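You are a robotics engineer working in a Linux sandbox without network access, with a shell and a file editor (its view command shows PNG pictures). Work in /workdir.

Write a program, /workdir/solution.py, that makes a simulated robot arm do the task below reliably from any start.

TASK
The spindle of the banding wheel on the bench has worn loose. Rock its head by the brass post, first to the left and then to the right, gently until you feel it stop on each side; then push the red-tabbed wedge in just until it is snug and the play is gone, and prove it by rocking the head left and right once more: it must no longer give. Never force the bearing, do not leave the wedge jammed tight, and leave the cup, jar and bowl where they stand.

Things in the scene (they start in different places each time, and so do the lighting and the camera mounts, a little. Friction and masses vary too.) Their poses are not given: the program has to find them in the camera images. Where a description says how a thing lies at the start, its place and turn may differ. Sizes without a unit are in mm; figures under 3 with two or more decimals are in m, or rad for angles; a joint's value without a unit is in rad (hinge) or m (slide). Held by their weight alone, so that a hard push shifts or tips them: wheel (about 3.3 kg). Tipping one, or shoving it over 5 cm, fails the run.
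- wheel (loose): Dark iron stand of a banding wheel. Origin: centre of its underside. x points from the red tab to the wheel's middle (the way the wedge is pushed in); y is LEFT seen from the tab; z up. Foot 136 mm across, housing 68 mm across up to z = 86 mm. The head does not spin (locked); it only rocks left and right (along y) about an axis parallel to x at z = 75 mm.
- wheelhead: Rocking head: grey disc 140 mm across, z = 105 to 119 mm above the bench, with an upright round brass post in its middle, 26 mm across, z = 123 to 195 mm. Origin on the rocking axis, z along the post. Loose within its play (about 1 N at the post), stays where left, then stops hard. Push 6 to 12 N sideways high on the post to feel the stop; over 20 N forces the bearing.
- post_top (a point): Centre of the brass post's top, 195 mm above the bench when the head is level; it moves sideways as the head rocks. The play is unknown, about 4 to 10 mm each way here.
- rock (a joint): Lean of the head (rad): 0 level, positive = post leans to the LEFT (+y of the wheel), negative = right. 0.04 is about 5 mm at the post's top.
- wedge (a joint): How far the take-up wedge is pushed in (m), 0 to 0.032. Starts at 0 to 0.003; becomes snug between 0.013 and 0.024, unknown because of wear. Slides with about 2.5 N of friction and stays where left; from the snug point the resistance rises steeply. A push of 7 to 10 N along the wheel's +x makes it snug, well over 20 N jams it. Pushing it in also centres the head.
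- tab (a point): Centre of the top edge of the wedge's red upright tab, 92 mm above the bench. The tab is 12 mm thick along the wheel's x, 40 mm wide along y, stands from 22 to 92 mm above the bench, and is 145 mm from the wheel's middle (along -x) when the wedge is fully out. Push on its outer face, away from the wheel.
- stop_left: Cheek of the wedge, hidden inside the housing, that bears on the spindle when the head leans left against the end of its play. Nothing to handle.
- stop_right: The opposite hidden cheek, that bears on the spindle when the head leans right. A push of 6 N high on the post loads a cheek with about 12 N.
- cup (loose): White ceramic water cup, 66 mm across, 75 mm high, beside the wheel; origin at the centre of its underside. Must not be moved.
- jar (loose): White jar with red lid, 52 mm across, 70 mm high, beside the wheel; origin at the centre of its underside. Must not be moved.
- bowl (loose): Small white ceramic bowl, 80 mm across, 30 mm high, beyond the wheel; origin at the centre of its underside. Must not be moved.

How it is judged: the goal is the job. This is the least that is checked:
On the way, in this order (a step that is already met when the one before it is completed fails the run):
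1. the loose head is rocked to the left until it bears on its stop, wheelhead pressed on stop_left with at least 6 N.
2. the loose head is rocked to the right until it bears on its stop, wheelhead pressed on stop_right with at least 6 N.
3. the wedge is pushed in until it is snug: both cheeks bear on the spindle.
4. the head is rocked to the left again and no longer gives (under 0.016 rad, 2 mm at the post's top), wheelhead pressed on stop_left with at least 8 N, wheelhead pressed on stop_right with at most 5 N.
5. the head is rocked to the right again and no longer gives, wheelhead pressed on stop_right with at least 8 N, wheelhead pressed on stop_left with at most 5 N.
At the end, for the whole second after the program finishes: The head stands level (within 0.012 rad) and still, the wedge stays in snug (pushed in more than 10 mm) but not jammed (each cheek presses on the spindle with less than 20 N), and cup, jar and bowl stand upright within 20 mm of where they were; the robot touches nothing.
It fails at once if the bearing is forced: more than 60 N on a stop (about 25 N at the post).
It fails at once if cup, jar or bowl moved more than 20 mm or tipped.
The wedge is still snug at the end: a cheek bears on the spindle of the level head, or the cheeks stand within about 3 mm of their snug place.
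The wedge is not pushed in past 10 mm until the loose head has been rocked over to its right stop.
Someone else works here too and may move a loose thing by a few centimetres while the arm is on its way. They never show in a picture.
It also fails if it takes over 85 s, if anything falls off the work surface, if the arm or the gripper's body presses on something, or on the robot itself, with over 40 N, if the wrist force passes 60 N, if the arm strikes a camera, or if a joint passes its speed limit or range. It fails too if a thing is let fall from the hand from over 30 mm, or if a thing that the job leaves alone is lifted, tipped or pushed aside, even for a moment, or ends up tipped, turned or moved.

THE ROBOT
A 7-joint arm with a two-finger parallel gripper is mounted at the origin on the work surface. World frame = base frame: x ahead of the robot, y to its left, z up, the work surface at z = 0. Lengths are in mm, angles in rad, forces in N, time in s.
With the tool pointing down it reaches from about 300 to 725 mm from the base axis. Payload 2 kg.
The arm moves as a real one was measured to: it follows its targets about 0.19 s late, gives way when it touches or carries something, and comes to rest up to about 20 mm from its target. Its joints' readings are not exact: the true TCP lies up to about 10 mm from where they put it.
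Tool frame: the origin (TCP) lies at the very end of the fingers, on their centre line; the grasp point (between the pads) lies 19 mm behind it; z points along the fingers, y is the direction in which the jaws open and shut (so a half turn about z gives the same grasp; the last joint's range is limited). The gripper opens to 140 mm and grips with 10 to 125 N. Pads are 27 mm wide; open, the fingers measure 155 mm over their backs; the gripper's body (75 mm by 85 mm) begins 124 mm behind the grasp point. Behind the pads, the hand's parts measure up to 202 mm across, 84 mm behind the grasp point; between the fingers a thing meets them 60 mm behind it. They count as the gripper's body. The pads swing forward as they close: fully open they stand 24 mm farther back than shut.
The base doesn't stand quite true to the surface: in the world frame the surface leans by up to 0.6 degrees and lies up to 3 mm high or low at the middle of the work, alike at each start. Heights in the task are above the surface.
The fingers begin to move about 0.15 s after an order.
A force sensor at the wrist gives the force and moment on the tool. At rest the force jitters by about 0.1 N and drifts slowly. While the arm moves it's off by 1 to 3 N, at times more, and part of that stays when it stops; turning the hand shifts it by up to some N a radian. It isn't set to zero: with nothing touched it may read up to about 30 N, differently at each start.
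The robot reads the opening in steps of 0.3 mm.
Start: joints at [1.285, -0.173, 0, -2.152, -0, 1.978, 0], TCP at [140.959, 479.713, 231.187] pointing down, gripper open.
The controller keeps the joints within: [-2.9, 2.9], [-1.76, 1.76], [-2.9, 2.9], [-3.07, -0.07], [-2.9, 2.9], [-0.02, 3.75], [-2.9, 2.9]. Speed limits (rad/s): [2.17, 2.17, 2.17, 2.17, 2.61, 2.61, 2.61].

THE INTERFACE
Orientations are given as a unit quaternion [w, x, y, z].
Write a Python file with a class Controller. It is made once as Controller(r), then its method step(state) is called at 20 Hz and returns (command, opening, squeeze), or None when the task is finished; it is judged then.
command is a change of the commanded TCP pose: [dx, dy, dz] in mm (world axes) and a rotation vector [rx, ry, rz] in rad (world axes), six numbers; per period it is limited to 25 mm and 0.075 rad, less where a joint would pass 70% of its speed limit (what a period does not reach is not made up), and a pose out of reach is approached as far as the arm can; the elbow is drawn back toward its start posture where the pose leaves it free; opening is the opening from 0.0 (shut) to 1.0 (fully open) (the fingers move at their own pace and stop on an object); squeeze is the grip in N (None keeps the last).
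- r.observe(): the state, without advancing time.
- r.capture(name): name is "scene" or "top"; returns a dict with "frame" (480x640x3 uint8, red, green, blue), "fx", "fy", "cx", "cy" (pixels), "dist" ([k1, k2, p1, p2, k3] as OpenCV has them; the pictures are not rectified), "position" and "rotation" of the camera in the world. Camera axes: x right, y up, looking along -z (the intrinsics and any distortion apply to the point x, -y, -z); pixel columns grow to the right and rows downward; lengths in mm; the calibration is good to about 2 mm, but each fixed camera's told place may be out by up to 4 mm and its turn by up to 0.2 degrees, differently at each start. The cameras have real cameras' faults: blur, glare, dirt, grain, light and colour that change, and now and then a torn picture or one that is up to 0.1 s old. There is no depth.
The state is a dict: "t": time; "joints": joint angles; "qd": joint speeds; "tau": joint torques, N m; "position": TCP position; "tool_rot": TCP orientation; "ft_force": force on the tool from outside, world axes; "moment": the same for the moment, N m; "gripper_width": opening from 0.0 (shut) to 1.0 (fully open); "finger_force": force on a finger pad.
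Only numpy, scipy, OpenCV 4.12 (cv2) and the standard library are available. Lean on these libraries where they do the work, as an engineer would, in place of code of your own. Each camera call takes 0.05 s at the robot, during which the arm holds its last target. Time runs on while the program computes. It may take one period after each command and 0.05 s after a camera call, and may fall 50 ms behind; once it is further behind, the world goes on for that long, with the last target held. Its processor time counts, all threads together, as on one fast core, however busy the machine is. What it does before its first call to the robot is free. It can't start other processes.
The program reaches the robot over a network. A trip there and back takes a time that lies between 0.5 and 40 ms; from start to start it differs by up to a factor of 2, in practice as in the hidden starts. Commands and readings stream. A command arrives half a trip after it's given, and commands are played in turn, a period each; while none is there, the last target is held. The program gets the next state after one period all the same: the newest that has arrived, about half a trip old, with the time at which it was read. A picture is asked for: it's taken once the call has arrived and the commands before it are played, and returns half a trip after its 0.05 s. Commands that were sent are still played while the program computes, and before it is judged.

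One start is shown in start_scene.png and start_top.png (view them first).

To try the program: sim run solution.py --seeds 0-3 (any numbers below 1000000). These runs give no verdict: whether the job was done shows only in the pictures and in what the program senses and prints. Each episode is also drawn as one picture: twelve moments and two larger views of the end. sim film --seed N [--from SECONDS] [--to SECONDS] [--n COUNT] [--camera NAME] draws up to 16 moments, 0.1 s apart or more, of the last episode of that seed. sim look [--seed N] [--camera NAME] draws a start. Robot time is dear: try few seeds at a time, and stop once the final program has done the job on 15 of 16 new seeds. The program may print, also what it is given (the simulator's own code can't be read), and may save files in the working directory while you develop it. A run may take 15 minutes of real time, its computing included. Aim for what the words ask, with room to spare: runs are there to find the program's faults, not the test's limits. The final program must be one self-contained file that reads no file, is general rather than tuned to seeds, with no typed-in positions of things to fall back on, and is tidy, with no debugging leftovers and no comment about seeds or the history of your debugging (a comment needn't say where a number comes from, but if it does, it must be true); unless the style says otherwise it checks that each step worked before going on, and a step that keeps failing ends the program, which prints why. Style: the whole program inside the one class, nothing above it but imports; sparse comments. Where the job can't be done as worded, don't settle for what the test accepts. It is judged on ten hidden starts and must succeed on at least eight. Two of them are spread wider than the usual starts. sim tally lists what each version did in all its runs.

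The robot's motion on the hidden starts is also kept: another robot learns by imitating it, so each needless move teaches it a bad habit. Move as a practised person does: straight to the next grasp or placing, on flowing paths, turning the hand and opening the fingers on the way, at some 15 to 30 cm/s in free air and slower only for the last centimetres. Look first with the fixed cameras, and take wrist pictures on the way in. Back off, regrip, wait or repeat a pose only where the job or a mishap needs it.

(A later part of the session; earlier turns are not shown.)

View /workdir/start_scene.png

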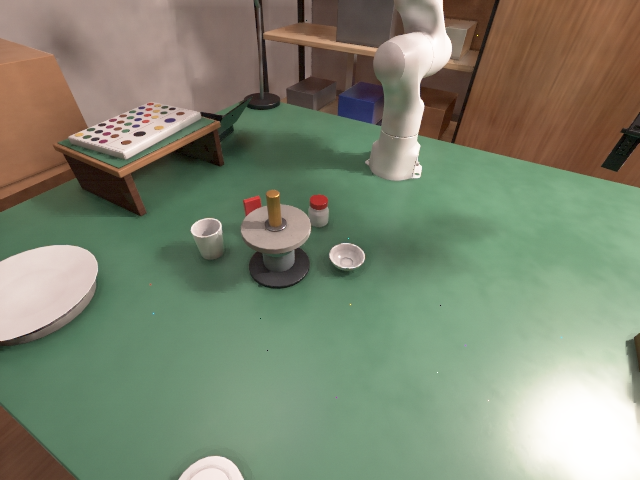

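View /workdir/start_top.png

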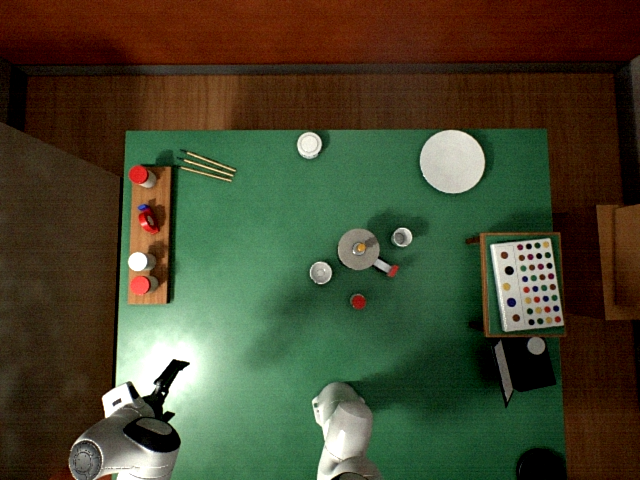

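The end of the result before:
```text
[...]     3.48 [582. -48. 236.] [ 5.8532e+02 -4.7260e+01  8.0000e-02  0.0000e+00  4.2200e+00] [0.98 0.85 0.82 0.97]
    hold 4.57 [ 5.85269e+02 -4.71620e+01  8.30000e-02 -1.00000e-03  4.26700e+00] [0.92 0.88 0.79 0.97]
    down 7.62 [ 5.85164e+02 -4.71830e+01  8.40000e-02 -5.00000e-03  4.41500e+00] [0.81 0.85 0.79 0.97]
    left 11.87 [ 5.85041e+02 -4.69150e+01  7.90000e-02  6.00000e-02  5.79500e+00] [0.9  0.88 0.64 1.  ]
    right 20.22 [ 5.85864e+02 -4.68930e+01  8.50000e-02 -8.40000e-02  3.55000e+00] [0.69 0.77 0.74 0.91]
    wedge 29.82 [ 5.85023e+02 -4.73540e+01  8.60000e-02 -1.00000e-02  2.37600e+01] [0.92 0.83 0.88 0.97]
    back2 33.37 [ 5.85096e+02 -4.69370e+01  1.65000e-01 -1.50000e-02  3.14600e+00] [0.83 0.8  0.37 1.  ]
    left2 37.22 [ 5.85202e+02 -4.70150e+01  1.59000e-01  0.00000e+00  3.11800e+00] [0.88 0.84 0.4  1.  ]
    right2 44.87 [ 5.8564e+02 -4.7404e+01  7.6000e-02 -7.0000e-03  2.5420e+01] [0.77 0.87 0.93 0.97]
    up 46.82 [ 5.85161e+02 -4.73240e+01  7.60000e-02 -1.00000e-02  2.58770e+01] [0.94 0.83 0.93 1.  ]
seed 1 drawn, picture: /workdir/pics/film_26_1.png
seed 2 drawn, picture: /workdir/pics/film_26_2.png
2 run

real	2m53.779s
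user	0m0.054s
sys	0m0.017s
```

View /workdir/pics/film_26_2.png

```bash
cd /workdir; cat > dev/dump.py <<'E'
import pickle,glob,sys,numpy as np
from scipy.spatial.transform import Rotation as R
np.set_printoptions(precision=1,suppress=True,linewidth=220,floatmode='fixed',sign=' ')
f=sorted(glob.glob('data/e_*'))[int(sys.argv[1])]; every=int(sys.argv[2])
log,p=pickle.load(open(f,'rb'))[:2]
M=R.from_euler('z',p[2]).as_matrix(); c=np.r_[p[:2],0]; f0=log[0]['ft_force']; m0=log[0]['moment']
want=R.from_matrix(M*[1,-1,-1])
fm=lambda v:' '.join('%6.1f'%x for x in v)
for i,s in enumerate(log):
    if i%every: continue
    if len(sys.argv)>3 and not any(s['tag'].startswith(x) for x in sys.argv[3:]): continue
    e=(R.from_quat(np.roll(s['tool_rot'],-1))*want.inv()).as_rotvec()@M*57.3
    print('%5.2f %-7s'%(s['t'],s['tag']),'p',fm((s['position']-c)@M),'| c-p',fm((s['cmd']-s['position'])@M),'| F',fm((s['ft_force']-f0)@M),'| M',fm((s['moment']-m0)@M*100),'| r',fm(e),'| w %5.1f ff %4.1f'%(s['gripper_width']*140,s['finger_force']))
E
python3 dev/dump.py -1 5
```

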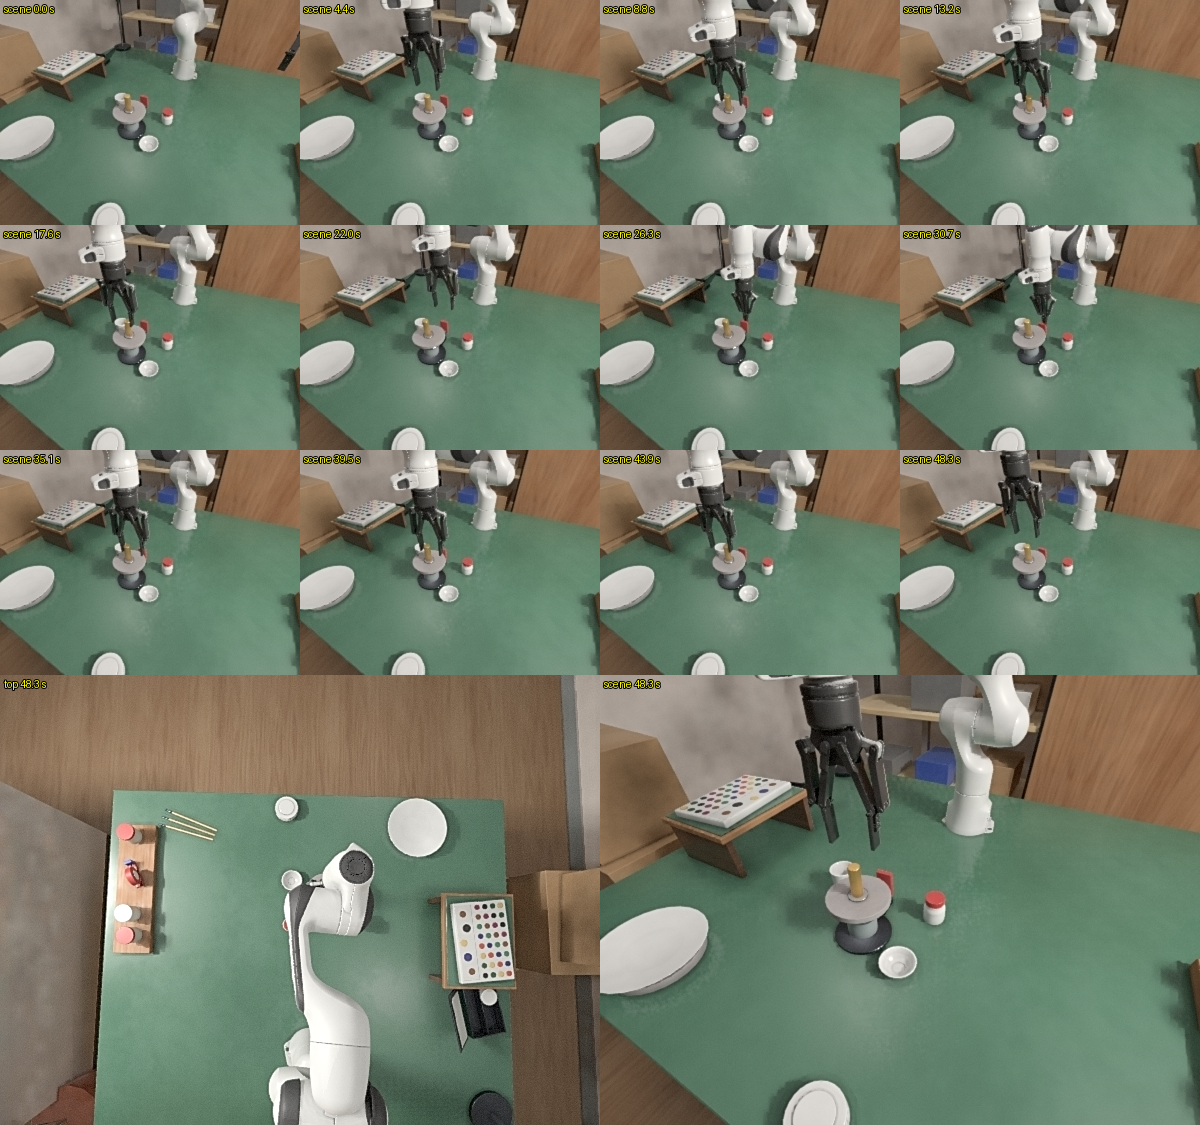

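```text
 0.00 fly     p -402.2  563.2  226.3 | c-p    0.0   -0.0    0.0 | F    0.0    0.0    0.0 | M    0.0    0.0    0.0 | r   -0.3    0.5   68.7 | w 139.9 ff  0.0
 0.46 fly     p -402.2  563.2  226.3 | c-p    4.2   -5.9    0.1 | F    0.1    0.1   -0.5 | M    1.1   -0.9   -0.0 | r   -0.3    0.5   68.7 | w 123.7 ff  0.0
 0.78 fly     p -396.0  558.2  224.2 | c-p   16.0  -26.2    2.9 | F   -0.1   -0.5    0.3 | M   -0.3   -4.3   -0.6 | r   -0.4    0.8   67.8 | w  76.9 ff  0.0
 1.03 fly     p -380.0  541.3  222.6 | c-p   36.0  -59.6    5.7 | F   -0.6    1.0    0.3 | M   13.7    7.5    0.3 | r   -0.4    1.2   65.3 | w  76.9 ff  0.0
 1.37 fly     p -334.5  485.8  225.9 | c-p   42.9  -77.6    4.2 | F   -1.4    0.1   -1.6 | M   11.6    7.8    0.2 | r   -0.1    0.9   58.1 | w  76.9 ff  0.0
 1.70 fly     p -264.5  390.9  228.4 | c-p   36.5  -71.7    3.9 | F    2.3   -2.5   -1.2 | M  -20.0  -26.1   -2.7 | r   -0.4    0.6   46.4 | w  76.9 ff  0.0
 1.95 fly     p -222.4  325.2  230.7 | c-p   61.4  -99.8    3.8 | F   -2.4    2.4    1.0 | M   32.3   -5.5    1.6 | r   -0.0    0.3   38.4 | w  76.9 ff  0.0
 2.27 fly     p -158.5  210.5  232.5 | c-p   59.4  -71.8    4.2 | F    1.1   -2.1    0.1 | M  -16.5   -3.5    1.6 | r    0.9    0.1   25.4 | w  76.9 ff  0.0
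 2.52 fly     p -115.5  142.8  237.0 | c-p   66.0  -73.4    1.3 | F   -0.8   -0.8    1.0 | M    3.5    3.2    1.2 | r    0.3   -0.2   17.0 | w  76.9 ff  0.0
 2.85 fly     p  -62.5   67.2  237.0 | c-p   45.3  -43.1    2.4 | F   -1.2    0.9   -0.4 | M    8.5    3.2    2.1 | r   -0.2   -0.3    8.0 | w  76.9 ff  0.0
 3.18 fly     p  -20.4   17.0  236.7 | c-p   17.9  -13.5    3.2 | F    0.8   -2.0    0.3 | M  -10.9   -8.5    1.7 | r   -0.5   -0.9    1.8 | w  76.9 ff  0.0
 3.43 fly     p   -8.5    3.1  235.7 | c-p    8.5   -3.1    4.3 | F   -0.1    0.1    0.1 | M    6.3   -0.2    2.4 | r   -0.9   -0.6    0.1 | w  76.9 ff  0.0
 3.77 hold    p   -3.5   -1.2  236.2 | c-p    3.5    1.2    3.8 | F   -0.6   -0.0    0.0 | M    8.0    0.7    2.3 | r   -1.0   -0.5   -0.4 | w  76.9 ff  0.0
 4.02 hold    p   -2.9    0.0  236.4 | c-p    2.9   -0.0    3.6 | F   -0.5   -0.1   -0.3 | M    9.6    2.2    2.7 | r   -0.8   -0.5   -0.3 | w  76.9 ff  0.0
 4.27 hold    p   -2.5    0.5  236.1 | c-p    2.5   -0.5    3.9 | F   -0.0   -0.2    0.2 | M    6.9    1.8    3.0 | r   -0.7   -0.5   -0.2 | w  76.9 ff  0.0
 4.52 hold    p   -2.2    1.2  235.9 | c-p    2.2   -1.2    4.1 | F   -0.3   -0.2    0.3 | M    7.3    0.9    3.1 | r   -0.5   -0.5   -0.2 | w  76.9 ff  0.0
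 4.92 settle  p   -1.9    1.6  235.8 | c-p    2.7   -2.2    5.9 | F   -0.1   -0.3   -0.0 | M    6.4    1.5    2.2 | r   -0.3   -0.5   -0.2 | w  76.9 ff  0.0
 5.17 settle  p   -1.3    2.0  237.4 | c-p    2.7   -3.2    5.6 | F   -0.4   -0.4   -0.3 | M    6.9    1.5    3.4 | r   -0.2   -0.6   -0.1 | w  76.9 ff  0.0
 5.42 settle  p   -0.8    1.8  239.1 | c-p    2.6   -3.6    4.5 | F   -0.7    0.1    0.0 | M    6.0    2.1    2.3 | r   -0.1   -0.6   -0.2 | w  76.9 ff  0.0
 5.67 settle  p   -0.4    1.6  239.9 | c-p    2.5   -4.0    3.8 | F   -0.3   -0.4   -0.2 | M    5.7    1.7    2.2 | r   -0.0   -0.7   -0.2 | w  76.9 ff  0.0
 5.92 settle  p   -0.2    1.6  240.1 | c-p    2.3   -4.5    3.6 | F   -0.4   -0.2    0.1 | M    4.8    2.4    2.9 | r    0.1   -0.7   -0.2 | w  76.9 ff  0.0
 6.17 settle  p    0.0    1.4  240.0 | c-p    2.1   -4.8    3.7 | F   -0.3   -0.1    0.0 | M    5.4    2.0    2.8 | r    0.2   -0.7   -0.2 | w  76.9 ff  0.0
 6.42 down    p    0.1    1.4  239.9 | c-p    2.0   -4.8   -8.8 | F   -0.2   -0.3   -0.0 | M    5.0    1.1    3.5 | r    0.3   -0.7   -0.3 | w  76.9 ff  0.0
 6.67 down    p   -1.3    1.4  232.4 | c-p    3.5   -4.8  -39.5 | F   -1.0   -0.7    0.3 | M    7.1    1.3    2.8 | r    0.3   -0.0   -0.3 | w  76.9 ff  0.0
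 6.92 down    p   -1.2    0.4  197.1 | c-p    3.4   -3.8  -23.3 | F   -0.3   -0.6    1.3 | M    4.9   -3.8    3.8 | r    0.2    0.6   -0.3 | w  76.9 ff  0.0
 7.17 down    p   -2.3    0.1  171.1 | c-p    4.5   -3.5    2.6 | F    0.3   -0.1   -0.8 | M    4.7   -4.1    2.9 | r    0.2    1.1   -0.3 | w  76.9 ff  0.0
 7.42 down    p   -1.5    0.3  170.4 | c-p    3.7   -3.7    3.3 | F   -0.1   -0.2   -0.0 | M    5.1   -3.9    3.0 | r    0.2    0.9   -0.3 | w  76.9 ff  0.0
 7.82 left    p   -1.3    0.8  170.2 | c-p    3.4   -2.7    3.5 | F   -0.2   -0.0    0.1 | M    5.2   -3.5    2.2 | r    0.4    0.9   -0.3 | w  76.9 ff  0.0
 8.07 left    p   -1.0    2.1  170.2 | c-p    3.2   -0.3    3.5 | F   -0.5    0.1    0.4 | M    2.6   -3.5    2.1 | r    0.4    0.9   -0.2 | w  76.9 ff  0.0
 8.32 left    p   -0.4    6.2  170.1 | c-p    2.6   -0.6    3.6 | F   -0.2   -0.1   -0.0 | M    4.7   -3.8    3.9 | r    0.5    0.9    0.2 | w  76.9 ff  0.0
 8.57 left    p    0.2    9.9  170.0 | c-p    2.0   -0.6    3.7 | F    0.0   -0.5   -0.2 | M    4.1   -4.1    3.1 | r    0.6    0.9    0.5 | w  76.9 ff  0.0
 8.82 left    p    0.7   13.7  169.9 | c-p    1.5   -0.6    3.8 | F    0.0   -0.7   -0.0 | M    3.8   -2.9    2.5 | r    0.7    0.9    0.7 | w  76.9 ff  0.0
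 9.07 left    p    1.3   17.8  169.9 | c-p    0.9   -0.9    3.8 | F   -0.1   -0.7   -0.1 | M    3.8   -4.0    3.4 | r    0.7    0.9    0.7 | w  76.9 ff  0.0
 9.32 left    p    1.6   19.9  169.8 | c-p    0.6    0.7    3.9 | F   -0.7   -1.2    0.4 | M  -22.0    6.3    2.7 | r    0.7    0.9    0.6 | w  76.9 ff  0.3
 9.57 left    p    2.0   23.2  169.9 | c-p    0.2    1.2    3.8 | F   -0.1   -1.0    0.4 | M  -18.4    8.1    2.3 | r    0.7    0.9    0.6 | w  76.9 ff  0.3
 9.82 left    p    2.1   24.8  169.8 | c-p    0.1    3.3    3.9 | F   -0.5   -2.0   -0.4 | M  -58.3    1.3    3.6 | r    0.5    0.9    0.6 | w  76.9 ff  0.9
10.07 left    p    2.1   25.2  169.7 | c-p    0.0    6.6    4.0 | F   -0.6   -3.4    0.2 | M  -93.1    2.5    4.2 | r    0.3    0.9    0.6 | w  76.9 ff  1.4
10.32 left    p    2.2   25.6  169.6 | c-p   -0.0   10.0    4.1 | F   -0.3   -4.2   -0.5 | M -127.3    2.1    5.5 | r    0.0    1.0    0.5 | w  76.9 ff  1.9
10.57 left    p    2.3   26.0  169.5 | c-p   -0.1   13.4    4.2 | F   -0.3   -5.3   -0.5 | M -163.2   -0.1    6.0 | r   -0.3    0.9    0.5 | w  76.9 ff  2.5
10.82 left    p    2.3   26.3  169.3 | c-p   -0.1   16.8    4.4 | F   -0.1   -6.6   -0.4 | M -197.8    0.6    6.3 | r   -0.5    0.9    0.5 | w  76.9 ff  3.0
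11.07 left    p    2.4   26.6  169.2 | c-p   -0.2   19.5    4.5 | F   -0.5   -7.6   -0.4 | M -230.6   -1.9    7.7 | r   -0.8    0.9    0.5 | w  76.9 ff  3.5
11.32 left    p    2.4   26.8  169.1 | c-p   -0.2   19.3    4.6 | F   -0.2   -7.7   -0.3 | M -246.7   -2.7    8.3 | r   -1.0    0.9    0.4 | w  76.9 ff  3.7
11.57 left    p    2.4   26.8  169.1 | c-p   -0.2   19.3    4.6 | F   -0.4   -8.0   -0.6 | M -246.9   -2.7    7.9 | r   -1.0    0.9    0.4 | w  76.9 ff  3.7
11.82 left    p    2.4   26.8  169.1 | c-p   -0.2   19.3    4.6 | F   -0.2   -8.1   -0.4 | M -247.1   -2.9    7.6 | r   -1.0    0.9    0.4 | w  76.9 ff  3.7
12.22 right   p    2.4   26.7  169.1 | c-p   -0.2   15.7    4.6 | F    0.0   -7.4   -0.3 | M -225.8   -4.7    8.7 | r   -1.0    0.9    0.4 | w  76.9 ff  3.4
12.47 right   p    2.4   26.3  169.1 | c-p   -0.2   12.2    4.6 | F    0.0   -6.1   -0.6 | M -176.3  -11.2    7.8 | r   -1.0    0.9    0.4 | w  76.9 ff  2.7
12.72 right   p    2.4   25.9  169.1 | c-p   -0.2    9.0    4.6 | F    0.3   -4.4   -0.6 | M -126.8  -18.9    7.0 | r   -1.0    0.9    0.3 | w  76.9 ff  2.0
12.97 right   p    2.4   25.4  169.1 | c-p   -0.2    5.7    4.6 | F    0.5   -3.1   -0.7 | M  -76.8  -25.2    6.0 | r   -1.0    0.9    0.3 | w  76.9 ff  1.3
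13.22 right   p    2.4   24.8  169.1 | c-p   -0.2    2.5    4.6 | F    0.4   -1.6   -0.8 | M  -31.5  -25.6    6.1 | r   -1.0    0.9    0.2 | w  76.9 ff  0.6
13.47 right   p    2.3   24.1  169.1 | c-p   -0.1   -0.5    4.6 | F   -0.3   -0.2    0.0 | M    9.8   -4.3    3.6 | r   -0.9    0.9    0.2 | w  76.9 ff  0.0
13.72 right   p    2.0   21.7  169.1 | c-p    0.2   -1.9    4.6 | F   -0.1   -0.4    0.1 | M   11.1   -3.6    3.5 | r   -0.9    0.9   -0.1 | w  76.9 ff  0.0
13.97 right   p    1.5   18.2  169.1 | c-p    0.7   -2.1    4.6 | F   -0.2    0.1    0.3 | M    9.9   -4.5    2.3 | r   -0.9    0.9   -0.4 | w  76.9 ff  0.0
14.22 right   p    1.0   14.8  169.1 | c-p    1.2   -2.4    4.6 | F   -0.3    0.0   -0.1 | M   10.0   -4.0    2.9 | r   -0.9    0.9   -0.5 | w  76.9 ff  0.0
14.47 right   p    0.5   11.2  169.1 | c-p    1.7   -2.6    4.6 | F   -0.5    0.0    0.1 | M    8.9   -3.1    3.5 | r   -0.9    0.9   -0.5 | w  76.9 ff  0.0
14.72 right   p   -0.1    7.6  169.1 | c-p    2.2   -2.8    4.6 | F    0.2    0.1   -0.1 | M    9.2   -4.2    2.8 | r   -0.9    0.9   -0.5 | w  76.9 ff  0.0
14.97 right   p   -0.6    4.1  169.1 | c-p    2.8   -3.0    4.6 | F   -0.7   -0.2    0.3 | M    8.5   -3.6    3.1 | r   -0.9    0.9   -0.5 | w  76.9 ff  0.0
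15.22 right   p   -1.2    0.5  169.1 | c-p    3.4   -3.2    4.6 | F   -0.1    0.1   -0.2 | M    9.6   -4.0    3.3 | r   -0.9    0.9   -0.5 | w  76.9 ff  0.0
15.47 right   p   -1.9   -3.0  169.1 | c-p    4.0   -3.4    4.6 | F   -0.3   -0.1    0.4 | M    8.7   -4.2    2.9 | r   -0.9    0.9   -0.5 | w  76.9 ff  0.0
15.72 right   p   -2.5   -6.6  169.1 | c-p    4.7   -3.6    4.6 | F    0.2   -0.1    0.2 | M    8.9   -3.4    2.7 | r   -0.9    0.9   -0.5 | w  76.9 ff  0.0
15.97 right   p   -3.2  -10.1  169.1 | c-p    5.3   -3.8    4.6 | F    0.1   -0.4   -0.0 | M    8.9   -4.9    2.1 | r   -0.9    0.9   -0.5 | w  76.9 ff  0.0
16.22 right   p   -3.8  -13.7  169.1 | c-p    6.0   -4.0    4.6 | F   -0.2   -0.1    0.2 | M    8.7   -3.3    3.4 | r   -0.9    0.9   -0.5 | w  76.9 ff  0.0
16.47 right   p   -4.5  -17.2  169.1 | c-p    6.7   -4.2    4.6 | F   -0.2   -0.5   -0.2 | M    9.2   -3.9    3.4 | r   -0.9    0.9   -0.5 | w  76.9 ff  0.0
16.72 right   p   -5.3  -20.8  169.1 | c-p    7.4   -4.4    4.6 | F   -0.3   -0.2   -0.0 | M    9.1   -3.7    2.2 | r   -0.9    0.9   -0.5 | w  76.9 ff  0.0
16.97 right   p   -5.7  -24.4  169.5 | c-p    7.8   -4.6    4.2 | F    0.1   -0.3   -0.1 | M    8.5   -3.3    3.8 | r   -0.9    0.9   -0.5 | w  76.9 ff  0.0
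17.22 right   p   -5.8  -26.8  169.8 | c-p    8.0   -5.9    3.9 | F    0.1    0.8   -0.4 | M   28.7  -14.4    0.8 | r   -0.8    0.9   -0.5 | w  76.9 ff  0.3
17.47 right   p   -6.0  -29.6  170.3 | c-p    8.1   -6.8    3.4 | F   -0.1    0.4   -1.0 | M   28.6  -16.7    2.3 | r   -0.8    0.8   -0.5 | w  76.9 ff  0.3
17.72 right   p   -6.2  -33.5  170.9 | c-p    8.4   -6.6    2.8 | F    0.1    0.3   -0.4 | M   25.8  -12.8    1.8 | r   -0.8    0.7   -0.5 | w  76.9 ff  0.3
17.97 right   p   -6.5  -37.0  171.4 | c-p    8.7   -6.9    2.3 | F    0.1    0.4   -0.4 | M   27.3  -14.6    1.8 | r   -0.8    0.7   -0.5 | w  76.9 ff  0.3
18.22 right   p   -6.7  -40.4  171.7 | c-p    8.9   -7.3    2.0 | F    0.3    1.4   -0.0 | M   54.5  -10.5    2.6 | r   -0.7    0.6   -0.5 | w  76.9 ff  0.7
18.47 right   p   -6.6  -40.8  171.5 | c-p    8.8  -10.6    2.2 | F   -0.3    2.5    0.8 | M   86.0    5.1    4.9 | r   -0.5    0.6   -0.4 | w  76.9 ff  1.1
18.72 right   p   -6.6  -41.2  171.3 | c-p    8.7  -13.9    2.4 | F   -0.6    3.6    0.3 | M  125.9   17.0    6.3 | r   -0.2    0.5   -0.3 | w  76.9 ff  1.7
18.97 right   p   -6.5  -41.6  171.1 | c-p    8.7  -17.3    2.6 | F   -1.0    5.0    0.6 | M  167.1   30.5    9.0 | r    0.0    0.5   -0.3 | w  76.9 ff  2.3
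19.22 right   p   -6.5  -42.0  170.9 | c-p    8.6  -20.7    2.8 | F   -1.6    5.8    0.7 | M  206.9   42.8   11.8 | r    0.3    0.4   -0.2 | w  76.9 ff  2.9
19.47 right   p   -6.4  -42.3  170.7 | c-p    8.6  -22.6    3.0 | F   -1.7    7.0    1.3 | M  244.4   57.7   14.5 | r    0.5    0.4   -0.1 | w  76.9 ff  3.5
19.72 right   p   -6.4  -42.4  170.6 | c-p    8.6  -22.5    3.1 | F   -1.7    7.0    1.2 | M  251.7   57.9   14.6 | r    0.7    0.4   -0.1 | w  76.9 ff  3.6
19.97 right   p   -6.4  -42.4  170.6 | c-p    8.6  -22.5    3.1 | F   -2.1    7.2    0.9 | M  249.0   58.7   14.5 | r    0.7    0.4   -0.1 | w  76.9 ff  3.6
20.22 back    p   -6.4  -42.4  170.6 | c-p    8.6  -22.2    3.1 | F   -2.2    7.1    1.2 | M  247.8   58.7   13.8 | r    0.7    0.4   -0.1 | w  76.9 ff  3.6
20.62 back    p   -6.3  -42.0  170.6 | c-p    8.5    7.8    3.1 | F   -2.4    5.1    0.8 | M  178.8   72.0   15.3 | r    0.7    0.4   -0.0 | w  76.9 ff  2.6
20.87 back    p   -3.7  -30.8  170.5 | c-p    5.9   27.1    3.2 | F   -1.0   -2.7   -0.1 | M  -11.8    2.9    2.0 | r    0.9    0.3    0.4 | w  76.9 ff  0.0
21.12 back    p    2.5    0.8  170.6 | c-p   -7.1   -4.2    3.1 | F   -0.3    1.3    0.4 | M   20.0   -3.2    3.3 | r    1.0    0.4    0.7 | w  76.9 ff  0.0
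21.37 back    p   -1.7    3.7  169.0 | c-p  -48.4   -7.1    4.7 | F    0.4    0.3    0.2 | M    2.6  -13.3    2.4 | r    1.0    0.7    0.7 | w  76.9 ff  0.0
21.62 back    p  -37.2    2.2  167.4 | c-p  -84.8   -5.6    6.3 | F   -0.2    0.4   -1.1 | M    3.2  -19.3    3.0 | r    1.0    1.4   -0.1 | w  76.9 ff  0.0
21.87 back    p -105.1    0.3  171.8 | c-p  -70.4   -3.7    1.9 | F    0.5   -2.1    1.1 | M    1.2   -6.5    2.4 | r    1.0    2.0   -0.8 | w  76.9 ff  0.0
22.12 back    p -166.5    1.5  174.9 | c-p  -21.3   -4.9   -1.2 | F   -1.5   -1.0    1.1 | M    2.4    8.0    3.9 | r    1.0    1.8   -0.9 | w  76.9 ff  0.0
22.37 back    p -188.4    4.8  174.4 | c-p    0.1   -8.2  -11.5 | F   -0.2   -0.5    0.2 | M    3.1    2.1    3.6 | r    0.9    1.2   -0.8 | w  72.9 ff  0.0
22.62 back    p -189.9    5.2  164.7 | c-p   -0.4   -8.6  -43.5 | F    0.1   -0.8    1.8 | M    4.1   -4.3    2.1 | r    0.8    0.7   -0.8 | w  10.9 ff  0.0
22.87 back    p -192.7    5.4  128.2 | c-p    0.4   -8.8  -48.7 | F   -0.8   -0.2    0.5 | M    5.0   -2.2    3.0 | r    0.6    0.2   -0.8 | w   0.0 ff  0.0
23.12 back    p -197.5    5.6   83.9 | c-p    4.6   -9.0  -15.2 | F   -0.8   -0.8   -0.7 | M    4.2   -0.9    2.0 | r    0.6    0.6   -0.7 | w   0.0 ff  0.0
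23.37 back    p -197.9    5.2   68.2 | c-p    8.4  -10.7   -2.3 | F   -0.1    0.3    0.4 | M    4.2   -4.1    2.5 | r    0.6    0.9   -0.7 | w   0.0 ff  0.0
23.62 back    p -196.0    3.7   67.2 | c-p    9.1  -10.8   -2.3 | F   -0.1   -0.2    0.5 | M    5.2   -2.4    3.0 | r    0.5    0.6   -0.7 | w   0.0 ff  0.0
23.87 back    p -195.1    2.4   65.8 | c-p   10.4  -10.6   -1.5 | F   -0.2   -0.3    0.2 | M    4.1   -2.0    2.3 | r    0.5    0.5   -0.7 | w   0.0 ff  0.0
24.12 back    p -193.7    1.5   64.9 | c-p   10.7  -10.3   -0.7 | F   -0.0   -0.0    0.2 | M    5.2   -2.3    3.2 | r    0.5    0.5   -0.7 | w   0.0 ff  0.0
24.37 back    p -191.9    0.6   64.8 | c-p    8.9   -9.4   -0.6 | F   -0.2   -0.2    0.0 | M    5.7   -3.2    3.6 | r    0.5    0.5   -0.7 | w   0.0 ff  0.0
24.62 wedge   p -191.5    0.3   64.6 | c-p   10.1   -9.1   -0.4 | F   -0.2   -0.2    0.1 | M    5.1   -2.4    2.0 | r    0.5    0.5   -0.7 | w   0.0 ff  0.0
24.87 wedge   p -190.5   -0.0   64.9 | c-p   12.8   -8.8   -0.6 | F   -0.5   -0.2    0.2 | M    5.8   -1.7    3.5 | r    0.5    0.4   -0.7 | w   0.0 ff  0.0
25.12 wedge   p -187.1   -0.9   65.1 | c-p   13.2   -7.9   -0.9 | F   -0.3   -0.1   -0.2 | M    5.1   -3.0    3.4 | r    0.5    0.4   -0.7 | w   0.0 ff  0.0
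25.37 wedge   p -183.6   -1.9   65.0 | c-p   13.4   -6.9   -0.8 | F   -0.7   -0.0   -0.1 | M    6.0   -2.5    3.3 | r    0.5    0.4   -0.7 | w   0.0 ff  0.0
25.62 wedge   p -179.9   -2.9   65.0 | c-p   13.5   -5.9   -0.7 | F   -0.5   -0.2   -0.1 | M    5.3   -2.2    2.6 | r    0.4    0.4   -0.7 | w   0.0 ff  0.0
25.87 wedge   p -176.1   -3.3   64.9 | c-p   13.4   -5.5   -0.7 | F    0.0   -0.2   -0.2 | M    6.4   -1.6    2.7 | r    0.4    0.3   -0.6 | w   0.0 ff  0.0
26.12 wedge   p -172.3   -3.7   64.9 | c-p   13.4   -5.1   -0.6 | F   -0.5   -0.6    0.3 | M    6.1   -1.2    2.9 | r    0.4    0.3   -0.5 | w   0.0 ff  0.0
26.37 wedge   p -168.4   -4.0   64.8 | c-p   13.3   -4.7   -0.5 | F   -0.5   -0.2   -0.5 | M    6.8   -1.6    2.5 | r    0.3    0.3   -0.4 | w   0.0 ff  0.0
26.62 wedge   p -164.6   -4.4   64.7 | c-p   13.2   -4.4   -0.5 | F   -0.1   -0.4   -0.1 | M    6.1   -1.9    2.2 | r    0.3    0.3   -0.3 | w   0.0 ff  0.0
26.87 wedge   p -162.6   -4.7   64.2 | c-p   14.9   -4.1    0.0 | F   -3.7   -0.4    2.4 | M    6.4  106.8    3.5 | r    0.3    0.3   -0.3 | w  -0.0 ff  1.7
27.12 wedge   p -161.9   -4.7   64.2 | c-p   17.9   -4.1    0.1 | F   -5.0    0.2    2.9 | M   18.8  141.7    4.3 | r    0.3    0.3   -0.3 | w  -0.0 ff  2.1
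27.37 wedge   p -158.9   -4.8   64.2 | c-p   18.7   -4.0    0.1 | F   -5.2    1.0    3.2 | M   25.6  142.3    4.1 | r    0.3    0.3   -0.2 | w  -0.0 ff  2.2
27.62 wedge   p -155.2   -4.9   64.1 | c-p   18.8   -3.9    0.1 | F   -4.8    0.3    2.8 | M   34.3  139.3    4.0 | r    0.3    0.3   -0.1 | w  -0.0 ff  2.1
27.87 wedge   p -151.5   -5.0   64.1 | c-p   18.8   -3.8    0.2 | F   -4.7    0.8    2.8 | M   39.4  136.5    3.9 | r    0.2    0.3    0.0 | w  -0.0 ff  2.1
28.12 wedge   p -147.7   -5.0   64.1 | c-p   18.8   -3.8    0.2 | F   -4.6    0.9    3.0 | M   46.9  133.9    4.7 | r    0.2    0.3    0.2 | w  -0.0 ff  2.1
28.37 wedge   p -144.0   -5.1   64.1 | c-p   18.8   -3.7    0.2 | F   -3.9    0.8    3.2 | M   51.8  131.2    4.1 | r    0.2    0.3    0.3 | w  -0.0 ff  2.0
28.62 wedge   p -142.9   -5.2   64.1 | c-p   21.4   -3.6    0.1 | F   -5.9    0.9    3.9 | M   45.7  186.5    4.8 | r    0.3    0.6    0.3 | w  -0.0 ff  3.0
28.87 wedge   p -142.5   -5.2   64.2 | c-p   24.9   -3.6    0.1 | F   -7.0    1.0    4.5 | M   46.1  223.5    6.1 | r    0.4    0.9    0.3 | w  -0.0 ff  3.6
29.12 wedge   p -142.3   -5.2   64.3 | c-p   26.1   -3.6   -0.0 | F   -8.7    0.7    5.1 | M   39.8  267.7    7.1 | r    0.5    1.2    0.3 | w  -0.0 ff  4.3
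29.37 wedge   p -142.4   -5.2   64.3 | c-p   26.2   -3.6   -0.1 | F   -9.2    0.3    5.6 | M   26.6  277.7    7.3 | r    0.5    1.5    0.3 | w  -0.0 ff  4.5
29.62 wedge   p -142.4   -5.2   64.3 | c-p   26.2   -3.6   -0.1 | F   -9.1    0.2    5.3 | M   25.0  278.1    7.4 | r    0.5    1.5    0.3 | w  -0.0 ff  4.5
30.02 back2   p -142.4   -5.2   64.3 | c-p   24.8   -3.6   -0.1 | F   -9.6    0.3    5.6 | M   25.5  277.5    7.0 | r    0.5    1.5    0.3 | w  -0.0 ff  4.5
30.27 back2   p -142.4   -5.2   64.3 | c-p    0.1   -3.6   -0.0 | F   -8.6    0.2    5.2 | M   21.8  250.2    5.5 | r    0.5    1.5    0.3 | w  -0.0 ff  4.1
30.52 back2   p -144.7   -4.7   61.7 | c-p  -11.5   -4.1    2.6 | F    0.4   -0.1    0.4 | M    5.0  -13.6    2.5 | r    0.5    1.3    0.3 | w  -0.0 ff  0.0
30.77 back2   p -155.8   -3.3   59.6 | c-p   -0.3   -5.5   23.6 | F   -0.3   -0.4   -0.4 | M    6.2   -0.1    3.5 | r    0.5    1.4    0.1 | w  -0.0 ff  0.0
31.02 back2   p -154.0   -3.8   73.5 | c-p   -2.2   -5.0   66.9 | F   -0.3   -1.0   -1.5 | M    3.8    0.3    3.2 | r    0.3    0.5    0.1 | w  -0.0 ff  0.0
31.27 back2   p -152.7   -3.9  126.0 | c-p   -3.5   -4.9   43.1 | F    1.0   -0.3   -0.7 | M    5.9   -1.7    2.4 | r    0.3    0.2    0.1 | w  -0.0 ff  0.0
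31.52 back2   p -152.5   -3.8  165.8 | c-p   -0.7   -4.9    3.6 | F   -0.1   -0.3    1.3 | M    7.8    1.5    2.3 | r    0.1   -0.8    0.2 | w  -0.0 ff  0.0
31.77 back2   p -153.5   -3.5  167.1 | c-p   23.2   -4.4    2.9 | F   -0.5   -0.2   -0.2 | M    7.9    8.7    2.7 | r    0.1   -0.7    0.2 | w  53.5 ff  0.0
32.02 back2   p -139.3   -6.0  169.6 | c-p   52.5   -0.4    1.6 | F   -1.5    0.1    0.3 | M    4.9   12.1    3.0 | r   -0.0   -0.9    0.3 | w  76.9 ff  0.0
32.27 back2   p  -99.3   -6.3  172.9 | c-p   60.0    1.5   -0.3 | F    0.3   -0.4    0.9 | M    6.5    7.9    2.5 | r   -0.3   -1.4    0.7 | w  76.9 ff  0.0
32.52 back2   p  -51.7   -3.3  172.7 | c-p   44.7   -0.4    0.7 | F   -0.4    0.3    0.8 | M    7.5    0.8    2.4 | r   -0.1   -1.4    0.7 | w  76.9 ff  0.0
32.77 back2   p  -16.3   -1.8  170.7 | c-p   18.4   -1.6    3.0 | F    0.5   -0.3    0.2 | M    6.7   -4.8    1.7 | r    0.1   -1.1    0.7 | w  76.9 ff  0.0
33.02 back2   p   -2.3   -1.9  169.2 | c-p    4.5   -1.5    4.5 | F   -0.1   -0.1    0.0 | M    5.3   -2.1    2.7 | r    0.3   -0.8    0.7 | w  76.9 ff  0.0
33.27 back2   p   -0.8   -2.1  170.1 | c-p    3.0   -1.3    3.6 | F   -0.5   -0.3    0.1 | M    4.1    1.8    2.6 | r    0.3   -0.7    0.7 | w  76.9 ff  0.0
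33.67 left2   p   -0.7   -1.6  170.4 | c-p    2.8    1.2    3.3 | F   -0.5    0.0    0.0 | M    3.5    2.8    2.9 | r    0.3   -0.7    0.7 | w  76.9 ff  0.0
33.92 left2   p   -0.3    0.8  170.4 | c-p    2.5    2.5    3.3 | F   -0.9   -0.5   -0.4 | M    4.8    2.8    2.5 | r    0.3   -0.7    0.7 | w  76.9 ff  0.0
34.17 left2   p    0.3    4.9  170.3 | c-p    1.9    2.2    3.4 | F   -0.4   -0.4    0.2 | M    5.5    1.4    2.5 | r    0.3   -0.7    0.7 | w  76.9 ff  0.0
34.42 left2   p    0.8    8.5  170.3 | c-p    1.4    2.4    3.4 | F   -0.8    0.2    0.1 | M    5.2    2.8    2.8 | r    0.3   -0.7    0.7 | w  76.9 ff  0.0
34.67 left2   p    1.2   12.1  170.3 | c-p    0.9    2.5    3.4 | F   -0.2   -0.1   -0.3 | M    5.5    2.3    3.2 | r    0.3   -0.7    0.7 | w  76.9 ff  0.0
34.92 left2   p    1.7   15.7  170.3 | c-p    0.5    2.6    3.4 | F   -0.5   -0.1   -0.2 | M    5.8    2.4    2.8 | r    0.3   -0.7    0.7 | w  76.9 ff  0.0
35.17 left2   p    2.0   18.6  170.3 | c-p    0.1    3.5    3.4 | F   -0.5   -1.9    0.3 | M  -55.0    9.6    2.0 | r    0.3   -0.6    0.7 | w  76.9 ff  0.8
35.42 left2   p    2.1   18.9  170.3 | c-p    0.1    7.0    3.4 | F   -0.4   -2.8    0.5 | M  -86.3   -1.2    2.7 | r    0.3   -0.6    0.6 | w  76.9 ff  1.3
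35.67 left2   p    2.1   19.2  170.2 | c-p    0.1   10.3    3.5 | F    0.2   -4.2   -0.7 | M -125.5   -9.3    3.6 | r    0.1   -0.6    0.5 | w  76.9 ff  2.0
35.92 left2   p    2.2   19.6  170.2 | c-p    0.0   13.7    3.5 | F    0.5   -5.2   -2.0 | M -161.8  -18.0    3.6 | r   -0.1   -0.6    0.5 | w  76.9 ff  2.6
36.17 left2   p    2.2   19.9  170.1 | c-p   -0.0   17.1    3.6 | F    0.5   -6.4   -2.2 | M -199.7  -24.5    4.1 | r   -0.4   -0.5    0.5 | w  76.9 ff  3.2
36.42 left2   p    2.2   20.3  170.0 | c-p   -0.0   19.8    3.7 | F    0.5   -7.9   -2.2 | M -237.7  -27.7    3.8 | r   -0.6   -0.5    0.5 | w  76.9 ff  3.7
36.67 left2   p    2.2   20.5  169.9 | c-p   -0.1   19.6    3.8 | F    0.8   -8.6   -2.2 | M -256.1  -29.9    5.3 | r   -0.8   -0.4    0.5 | w  76.9 ff  4.0
36.92 left2   p    2.2   20.5  169.9 | c-p   -0.0   19.6    3.8 | F    0.7   -8.2   -2.3 | M -252.7  -32.5    6.0 | r   -0.9   -0.4    0.5 | w  76.9 ff  4.0
37.17 left2   p    2.2   20.5  169.9 | c-p   -0.0   19.6    3.8 | F    0.8   -8.1   -2.3 | M -252.0  -32.7    5.2 | r   -0.9   -0.4    0.5 | w  76.9 ff  4.0
37.57 right2  p    2.2   20.3  169.8 | c-p   -0.0   16.0    3.9 | F    1.1   -7.8   -2.4 | M -230.1  -46.4    7.1 | r   -0.9   -0.4    0.5 | w  76.9 ff  3.6
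37.82 right2  p    2.1   20.0  169.8 | c-p    0.0   12.5    3.9 | F    1.9   -6.2   -2.3 | M -184.8  -70.5   10.3 | r   -0.9   -0.4    0.5 | w  76.9 ff  3.0
38.07 right2  p    2.1   19.6  169.8 | c-p    0.1    9.2    3.9 | F    2.9   -5.2   -2.4 | M -137.6 -102.3   13.8 | r   -0.9   -0.4    0.4 | w  76.9 ff  2.3
38.32 right2  p    2.0   19.1  169.7 | c-p    0.2    6.0    4.0 | F    1.5   -3.2   -1.2 | M  -87.1  -68.0   10.1 | r   -0.9   -0.4    0.4 | w  76.9 ff  1.5
38.57 right2  p    1.9   18.6  169.8 | c-p    0.2    2.8    4.0 | F    0.7   -1.6   -0.5 | M  -36.7  -29.8    7.3 | r   -0.9   -0.4    0.3 | w  76.9 ff  0.7
38.82 right2  p    1.8   18.1  169.7 | c-p    0.3   -0.5    4.0 | F   -0.4    0.1   -0.0 | M    9.8    0.7    2.7 | r   -0.9   -0.4    0.3 | w  76.9 ff  0.0
39.07 right2  p    1.6   16.0  169.7 | c-p    0.6   -2.2    4.0 | F   -0.2   -0.1    0.1 | M    9.0    0.6    3.0 | r   -0.9   -0.4    0.0 | w  76.9 ff  0.0
39.32 right2  p    1.1   12.8  169.7 | c-p    1.1   -2.7    4.0 | F   -0.4   -0.1   -0.0 | M   10.4    0.5    2.7 | r   -1.0   -0.4   -0.3 | w  76.9 ff  0.0
39.57 right2  p    0.6    9.8  169.7 | c-p    1.5   -3.5    4.0 | F   -0.4   -0.1   -0.3 | M   10.3    0.0    3.3 | r   -1.0   -0.4   -0.4 | w  76.9 ff  0.0
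39.82 right2  p    0.1    6.7  169.7 | c-p    2.0   -4.1    4.0 | F   -0.1    0.3    0.3 | M    9.9    0.3    2.6 | r   -1.0   -0.4   -0.4 | w  76.9 ff  0.0
40.07 right2  p   -0.4    3.5  169.7 | c-p    2.5   -4.7    4.0 | F   -0.6   -0.2    0.2 | M   10.2    0.3    1.6 | r   -1.1   -0.4   -0.4 | w  76.9 ff  0.0
40.32 right2  p   -0.7   -0.1  170.0 | c-p    2.9   -4.8    3.7 | F   -0.2    0.0   -0.4 | M   10.0    1.0    2.9 | r   -1.1   -0.4   -0.4 | w  76.9 ff  0.0
40.57 right2  p   -1.0   -3.9  170.4 | c-p    3.2   -4.7    3.3 | F   -0.4   -0.1   -0.1 | M   10.3    1.5    2.7 | r   -1.1   -0.4   -0.4 | w  76.9 ff  0.0
40.82 right2  p   -1.2   -7.6  170.8 | c-p    3.4   -4.8    2.9 | F   -0.5    0.1    0.1 | M    9.3    0.9    2.7 | r   -1.1   -0.5   -0.4 | w  76.9 ff  0.0
41.07 right2  p   -1.3  -11.3  170.8 | c-p    3.4   -4.9    2.9 | F   -0.2   -0.3   -0.4 | M   10.4    0.8    2.3 | r   -1.1   -0.5   -0.4 | w  76.9 ff  0.0
41.32 right2  p   -1.3  -15.0  170.8 | c-p    3.4   -4.9    2.9 | F   -0.4    0.0    0.0 | M    9.9    1.9    2.8 | r   -1.1   -0.5   -0.4 | w  76.9 ff  0.0
41.57 right2  p   -1.3  -18.7  170.8 | c-p    3.4   -4.9    2.9 | F   -0.2   -0.6   -0.1 | M   10.8    0.6    3.0 | r   -1.1   -0.5   -0.4 | w  76.9 ff  0.0
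41.82 right2  p   -1.3  -22.4  170.8 | c-p    3.5   -5.0    2.9 | F   -0.5    0.1   -0.6 | M   10.0    0.2    3.2 | r   -1.1   -0.5   -0.4 | w  76.9 ff  0.0
42.07 right2  p   -1.3  -26.2  170.8 | c-p    3.5   -5.0    2.9 | F   -0.6    0.5    0.1 | M    9.7    1.1    2.9 | r   -1.1   -0.5   -0.4 | w  76.9 ff  0.0
42.32 right2  p   -1.3  -29.9  170.8 | c-p    3.5   -5.0    2.9 | F   -0.3   -0.3    0.1 | M   10.2    1.3    2.6 | r   -1.1   -0.5   -0.4 | w  76.9 ff  0.0
42.57 right2  p   -1.3  -33.4  170.8 | c-p    3.5   -5.2    2.9 | F   -0.4    0.6    0.3 | M   40.1    1.5    2.4 | r   -1.1   -0.5   -0.4 | w  76.9 ff  0.5
42.82 right2  p   -1.4  -33.6  170.6 | c-p    3.5   -8.8    3.1 | F   -0.1    1.7    0.3 | M   63.5    2.5    4.9 | r   -0.8   -0.4   -0.4 | w  76.9 ff  0.8
43.07 right2  p   -1.4  -34.0  170.4 | c-p    3.5  -12.2    3.3 | F   -0.7    2.6    0.2 | M   99.7    2.2    3.8 | r   -0.6   -0.4   -0.3 | w  76.9 ff  1.4
43.32 right2  p   -1.4  -34.3  170.3 | c-p    3.6  -15.6    3.4 | F   -0.3    3.7    0.2 | M  135.3    1.6    4.5 | r   -0.3   -0.3   -0.3 | w  76.9 ff  2.0
43.57 right2  p   -1.4  -34.6  170.1 | c-p    3.6  -19.1    3.6 | F   -0.4    5.0    0.3 | M  171.3    2.8    4.2 | r   -0.1   -0.3   -0.3 | w  76.9 ff  2.5
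43.82 right2  p   -1.5  -34.9  169.9 | c-p    3.6  -22.5    3.8 | F   -0.3    6.5    0.3 | M  207.8    3.1    4.9 | r    0.2   -0.2   -0.2 | w  76.9 ff  3.1
44.07 right2  p   -1.5  -35.2  169.7 | c-p    3.7  -25.2    4.0 | F   -0.2    7.3   -0.0 | M  243.5    3.8    4.3 | r    0.5   -0.2   -0.2 | w  76.9 ff  3.7
44.32 right2  p   -1.5  -35.4  169.6 | c-p    3.7  -25.0    4.1 | F   -0.4    7.9    0.1 | M  262.6    5.0    4.5 | r    0.7   -0.1   -0.2 | w  76.9 ff  4.0
44.57 right2  p   -1.6  -35.4  169.6 | c-p    3.7  -25.0    4.1 | F   -0.3    8.0    0.0 | M  263.0    5.0    4.8 | r    0.7   -0.1   -0.2 | w  76.9 ff  4.0
44.82 right2  p   -1.6  -35.4  169.6 | c-p    3.7  -25.0    4.1 | F   -0.5    8.0    0.1 | M  265.0    3.3    4.9 | r    0.7   -0.1   -0.2 | w  76.9 ff  4.0
45.22 up      p   -1.5  -35.3  169.6 | c-p    3.7   -5.3    4.1 | F   -0.6    7.5   -0.2 | M  245.8    4.2    4.0 | r    0.7   -0.1   -0.2 | w  76.9 ff  3.7
45.47 up      p   -0.5  -30.4  169.5 | c-p    2.7   25.0    4.2 | F   -1.0   -0.9   -0.9 | M  -10.0    5.9    3.0 | r    0.8   -0.1    0.2 | w  76.9 ff  0.0
45.72 up      p    4.7   -4.4  169.6 | c-p   -2.5    1.0    8.0 | F    0.1    0.6    0.2 | M   15.4   -0.4    2.8 | r    1.0   -0.1    0.6 | w  76.9 ff  0.0
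45.97 up      p    6.2    2.7  171.2 | c-p   -4.0   -6.1   42.5 | F   -0.1   -0.4   -0.5 | M    0.9   -2.0    2.8 | r    0.9   -0.2    0.7 | w  76.9 ff  0.0
46.22 up      p    5.0    3.0  200.3 | c-p   -2.8   -6.4   49.5 | F    0.5   -0.5   -1.0 | M    0.8    1.7    2.6 | r    0.9   -0.2    0.8 | w  76.9 ff  0.0
46.47 up      p    4.9    3.1  243.2 | c-p   -2.8   -6.5   10.5 | F   -0.2   -1.7    1.4 | M    2.9    1.8    2.8 | r    0.8   -0.8    0.8 | w  76.9 ff  0.0
46.72 up      p    4.1    3.3  250.6 | c-p   -1.9   -6.7    3.1 | F   -0.6   -0.3   -0.3 | M    3.5    3.2    2.5 | r    0.8   -0.8    0.8 | w  76.9 ff  0.0
```

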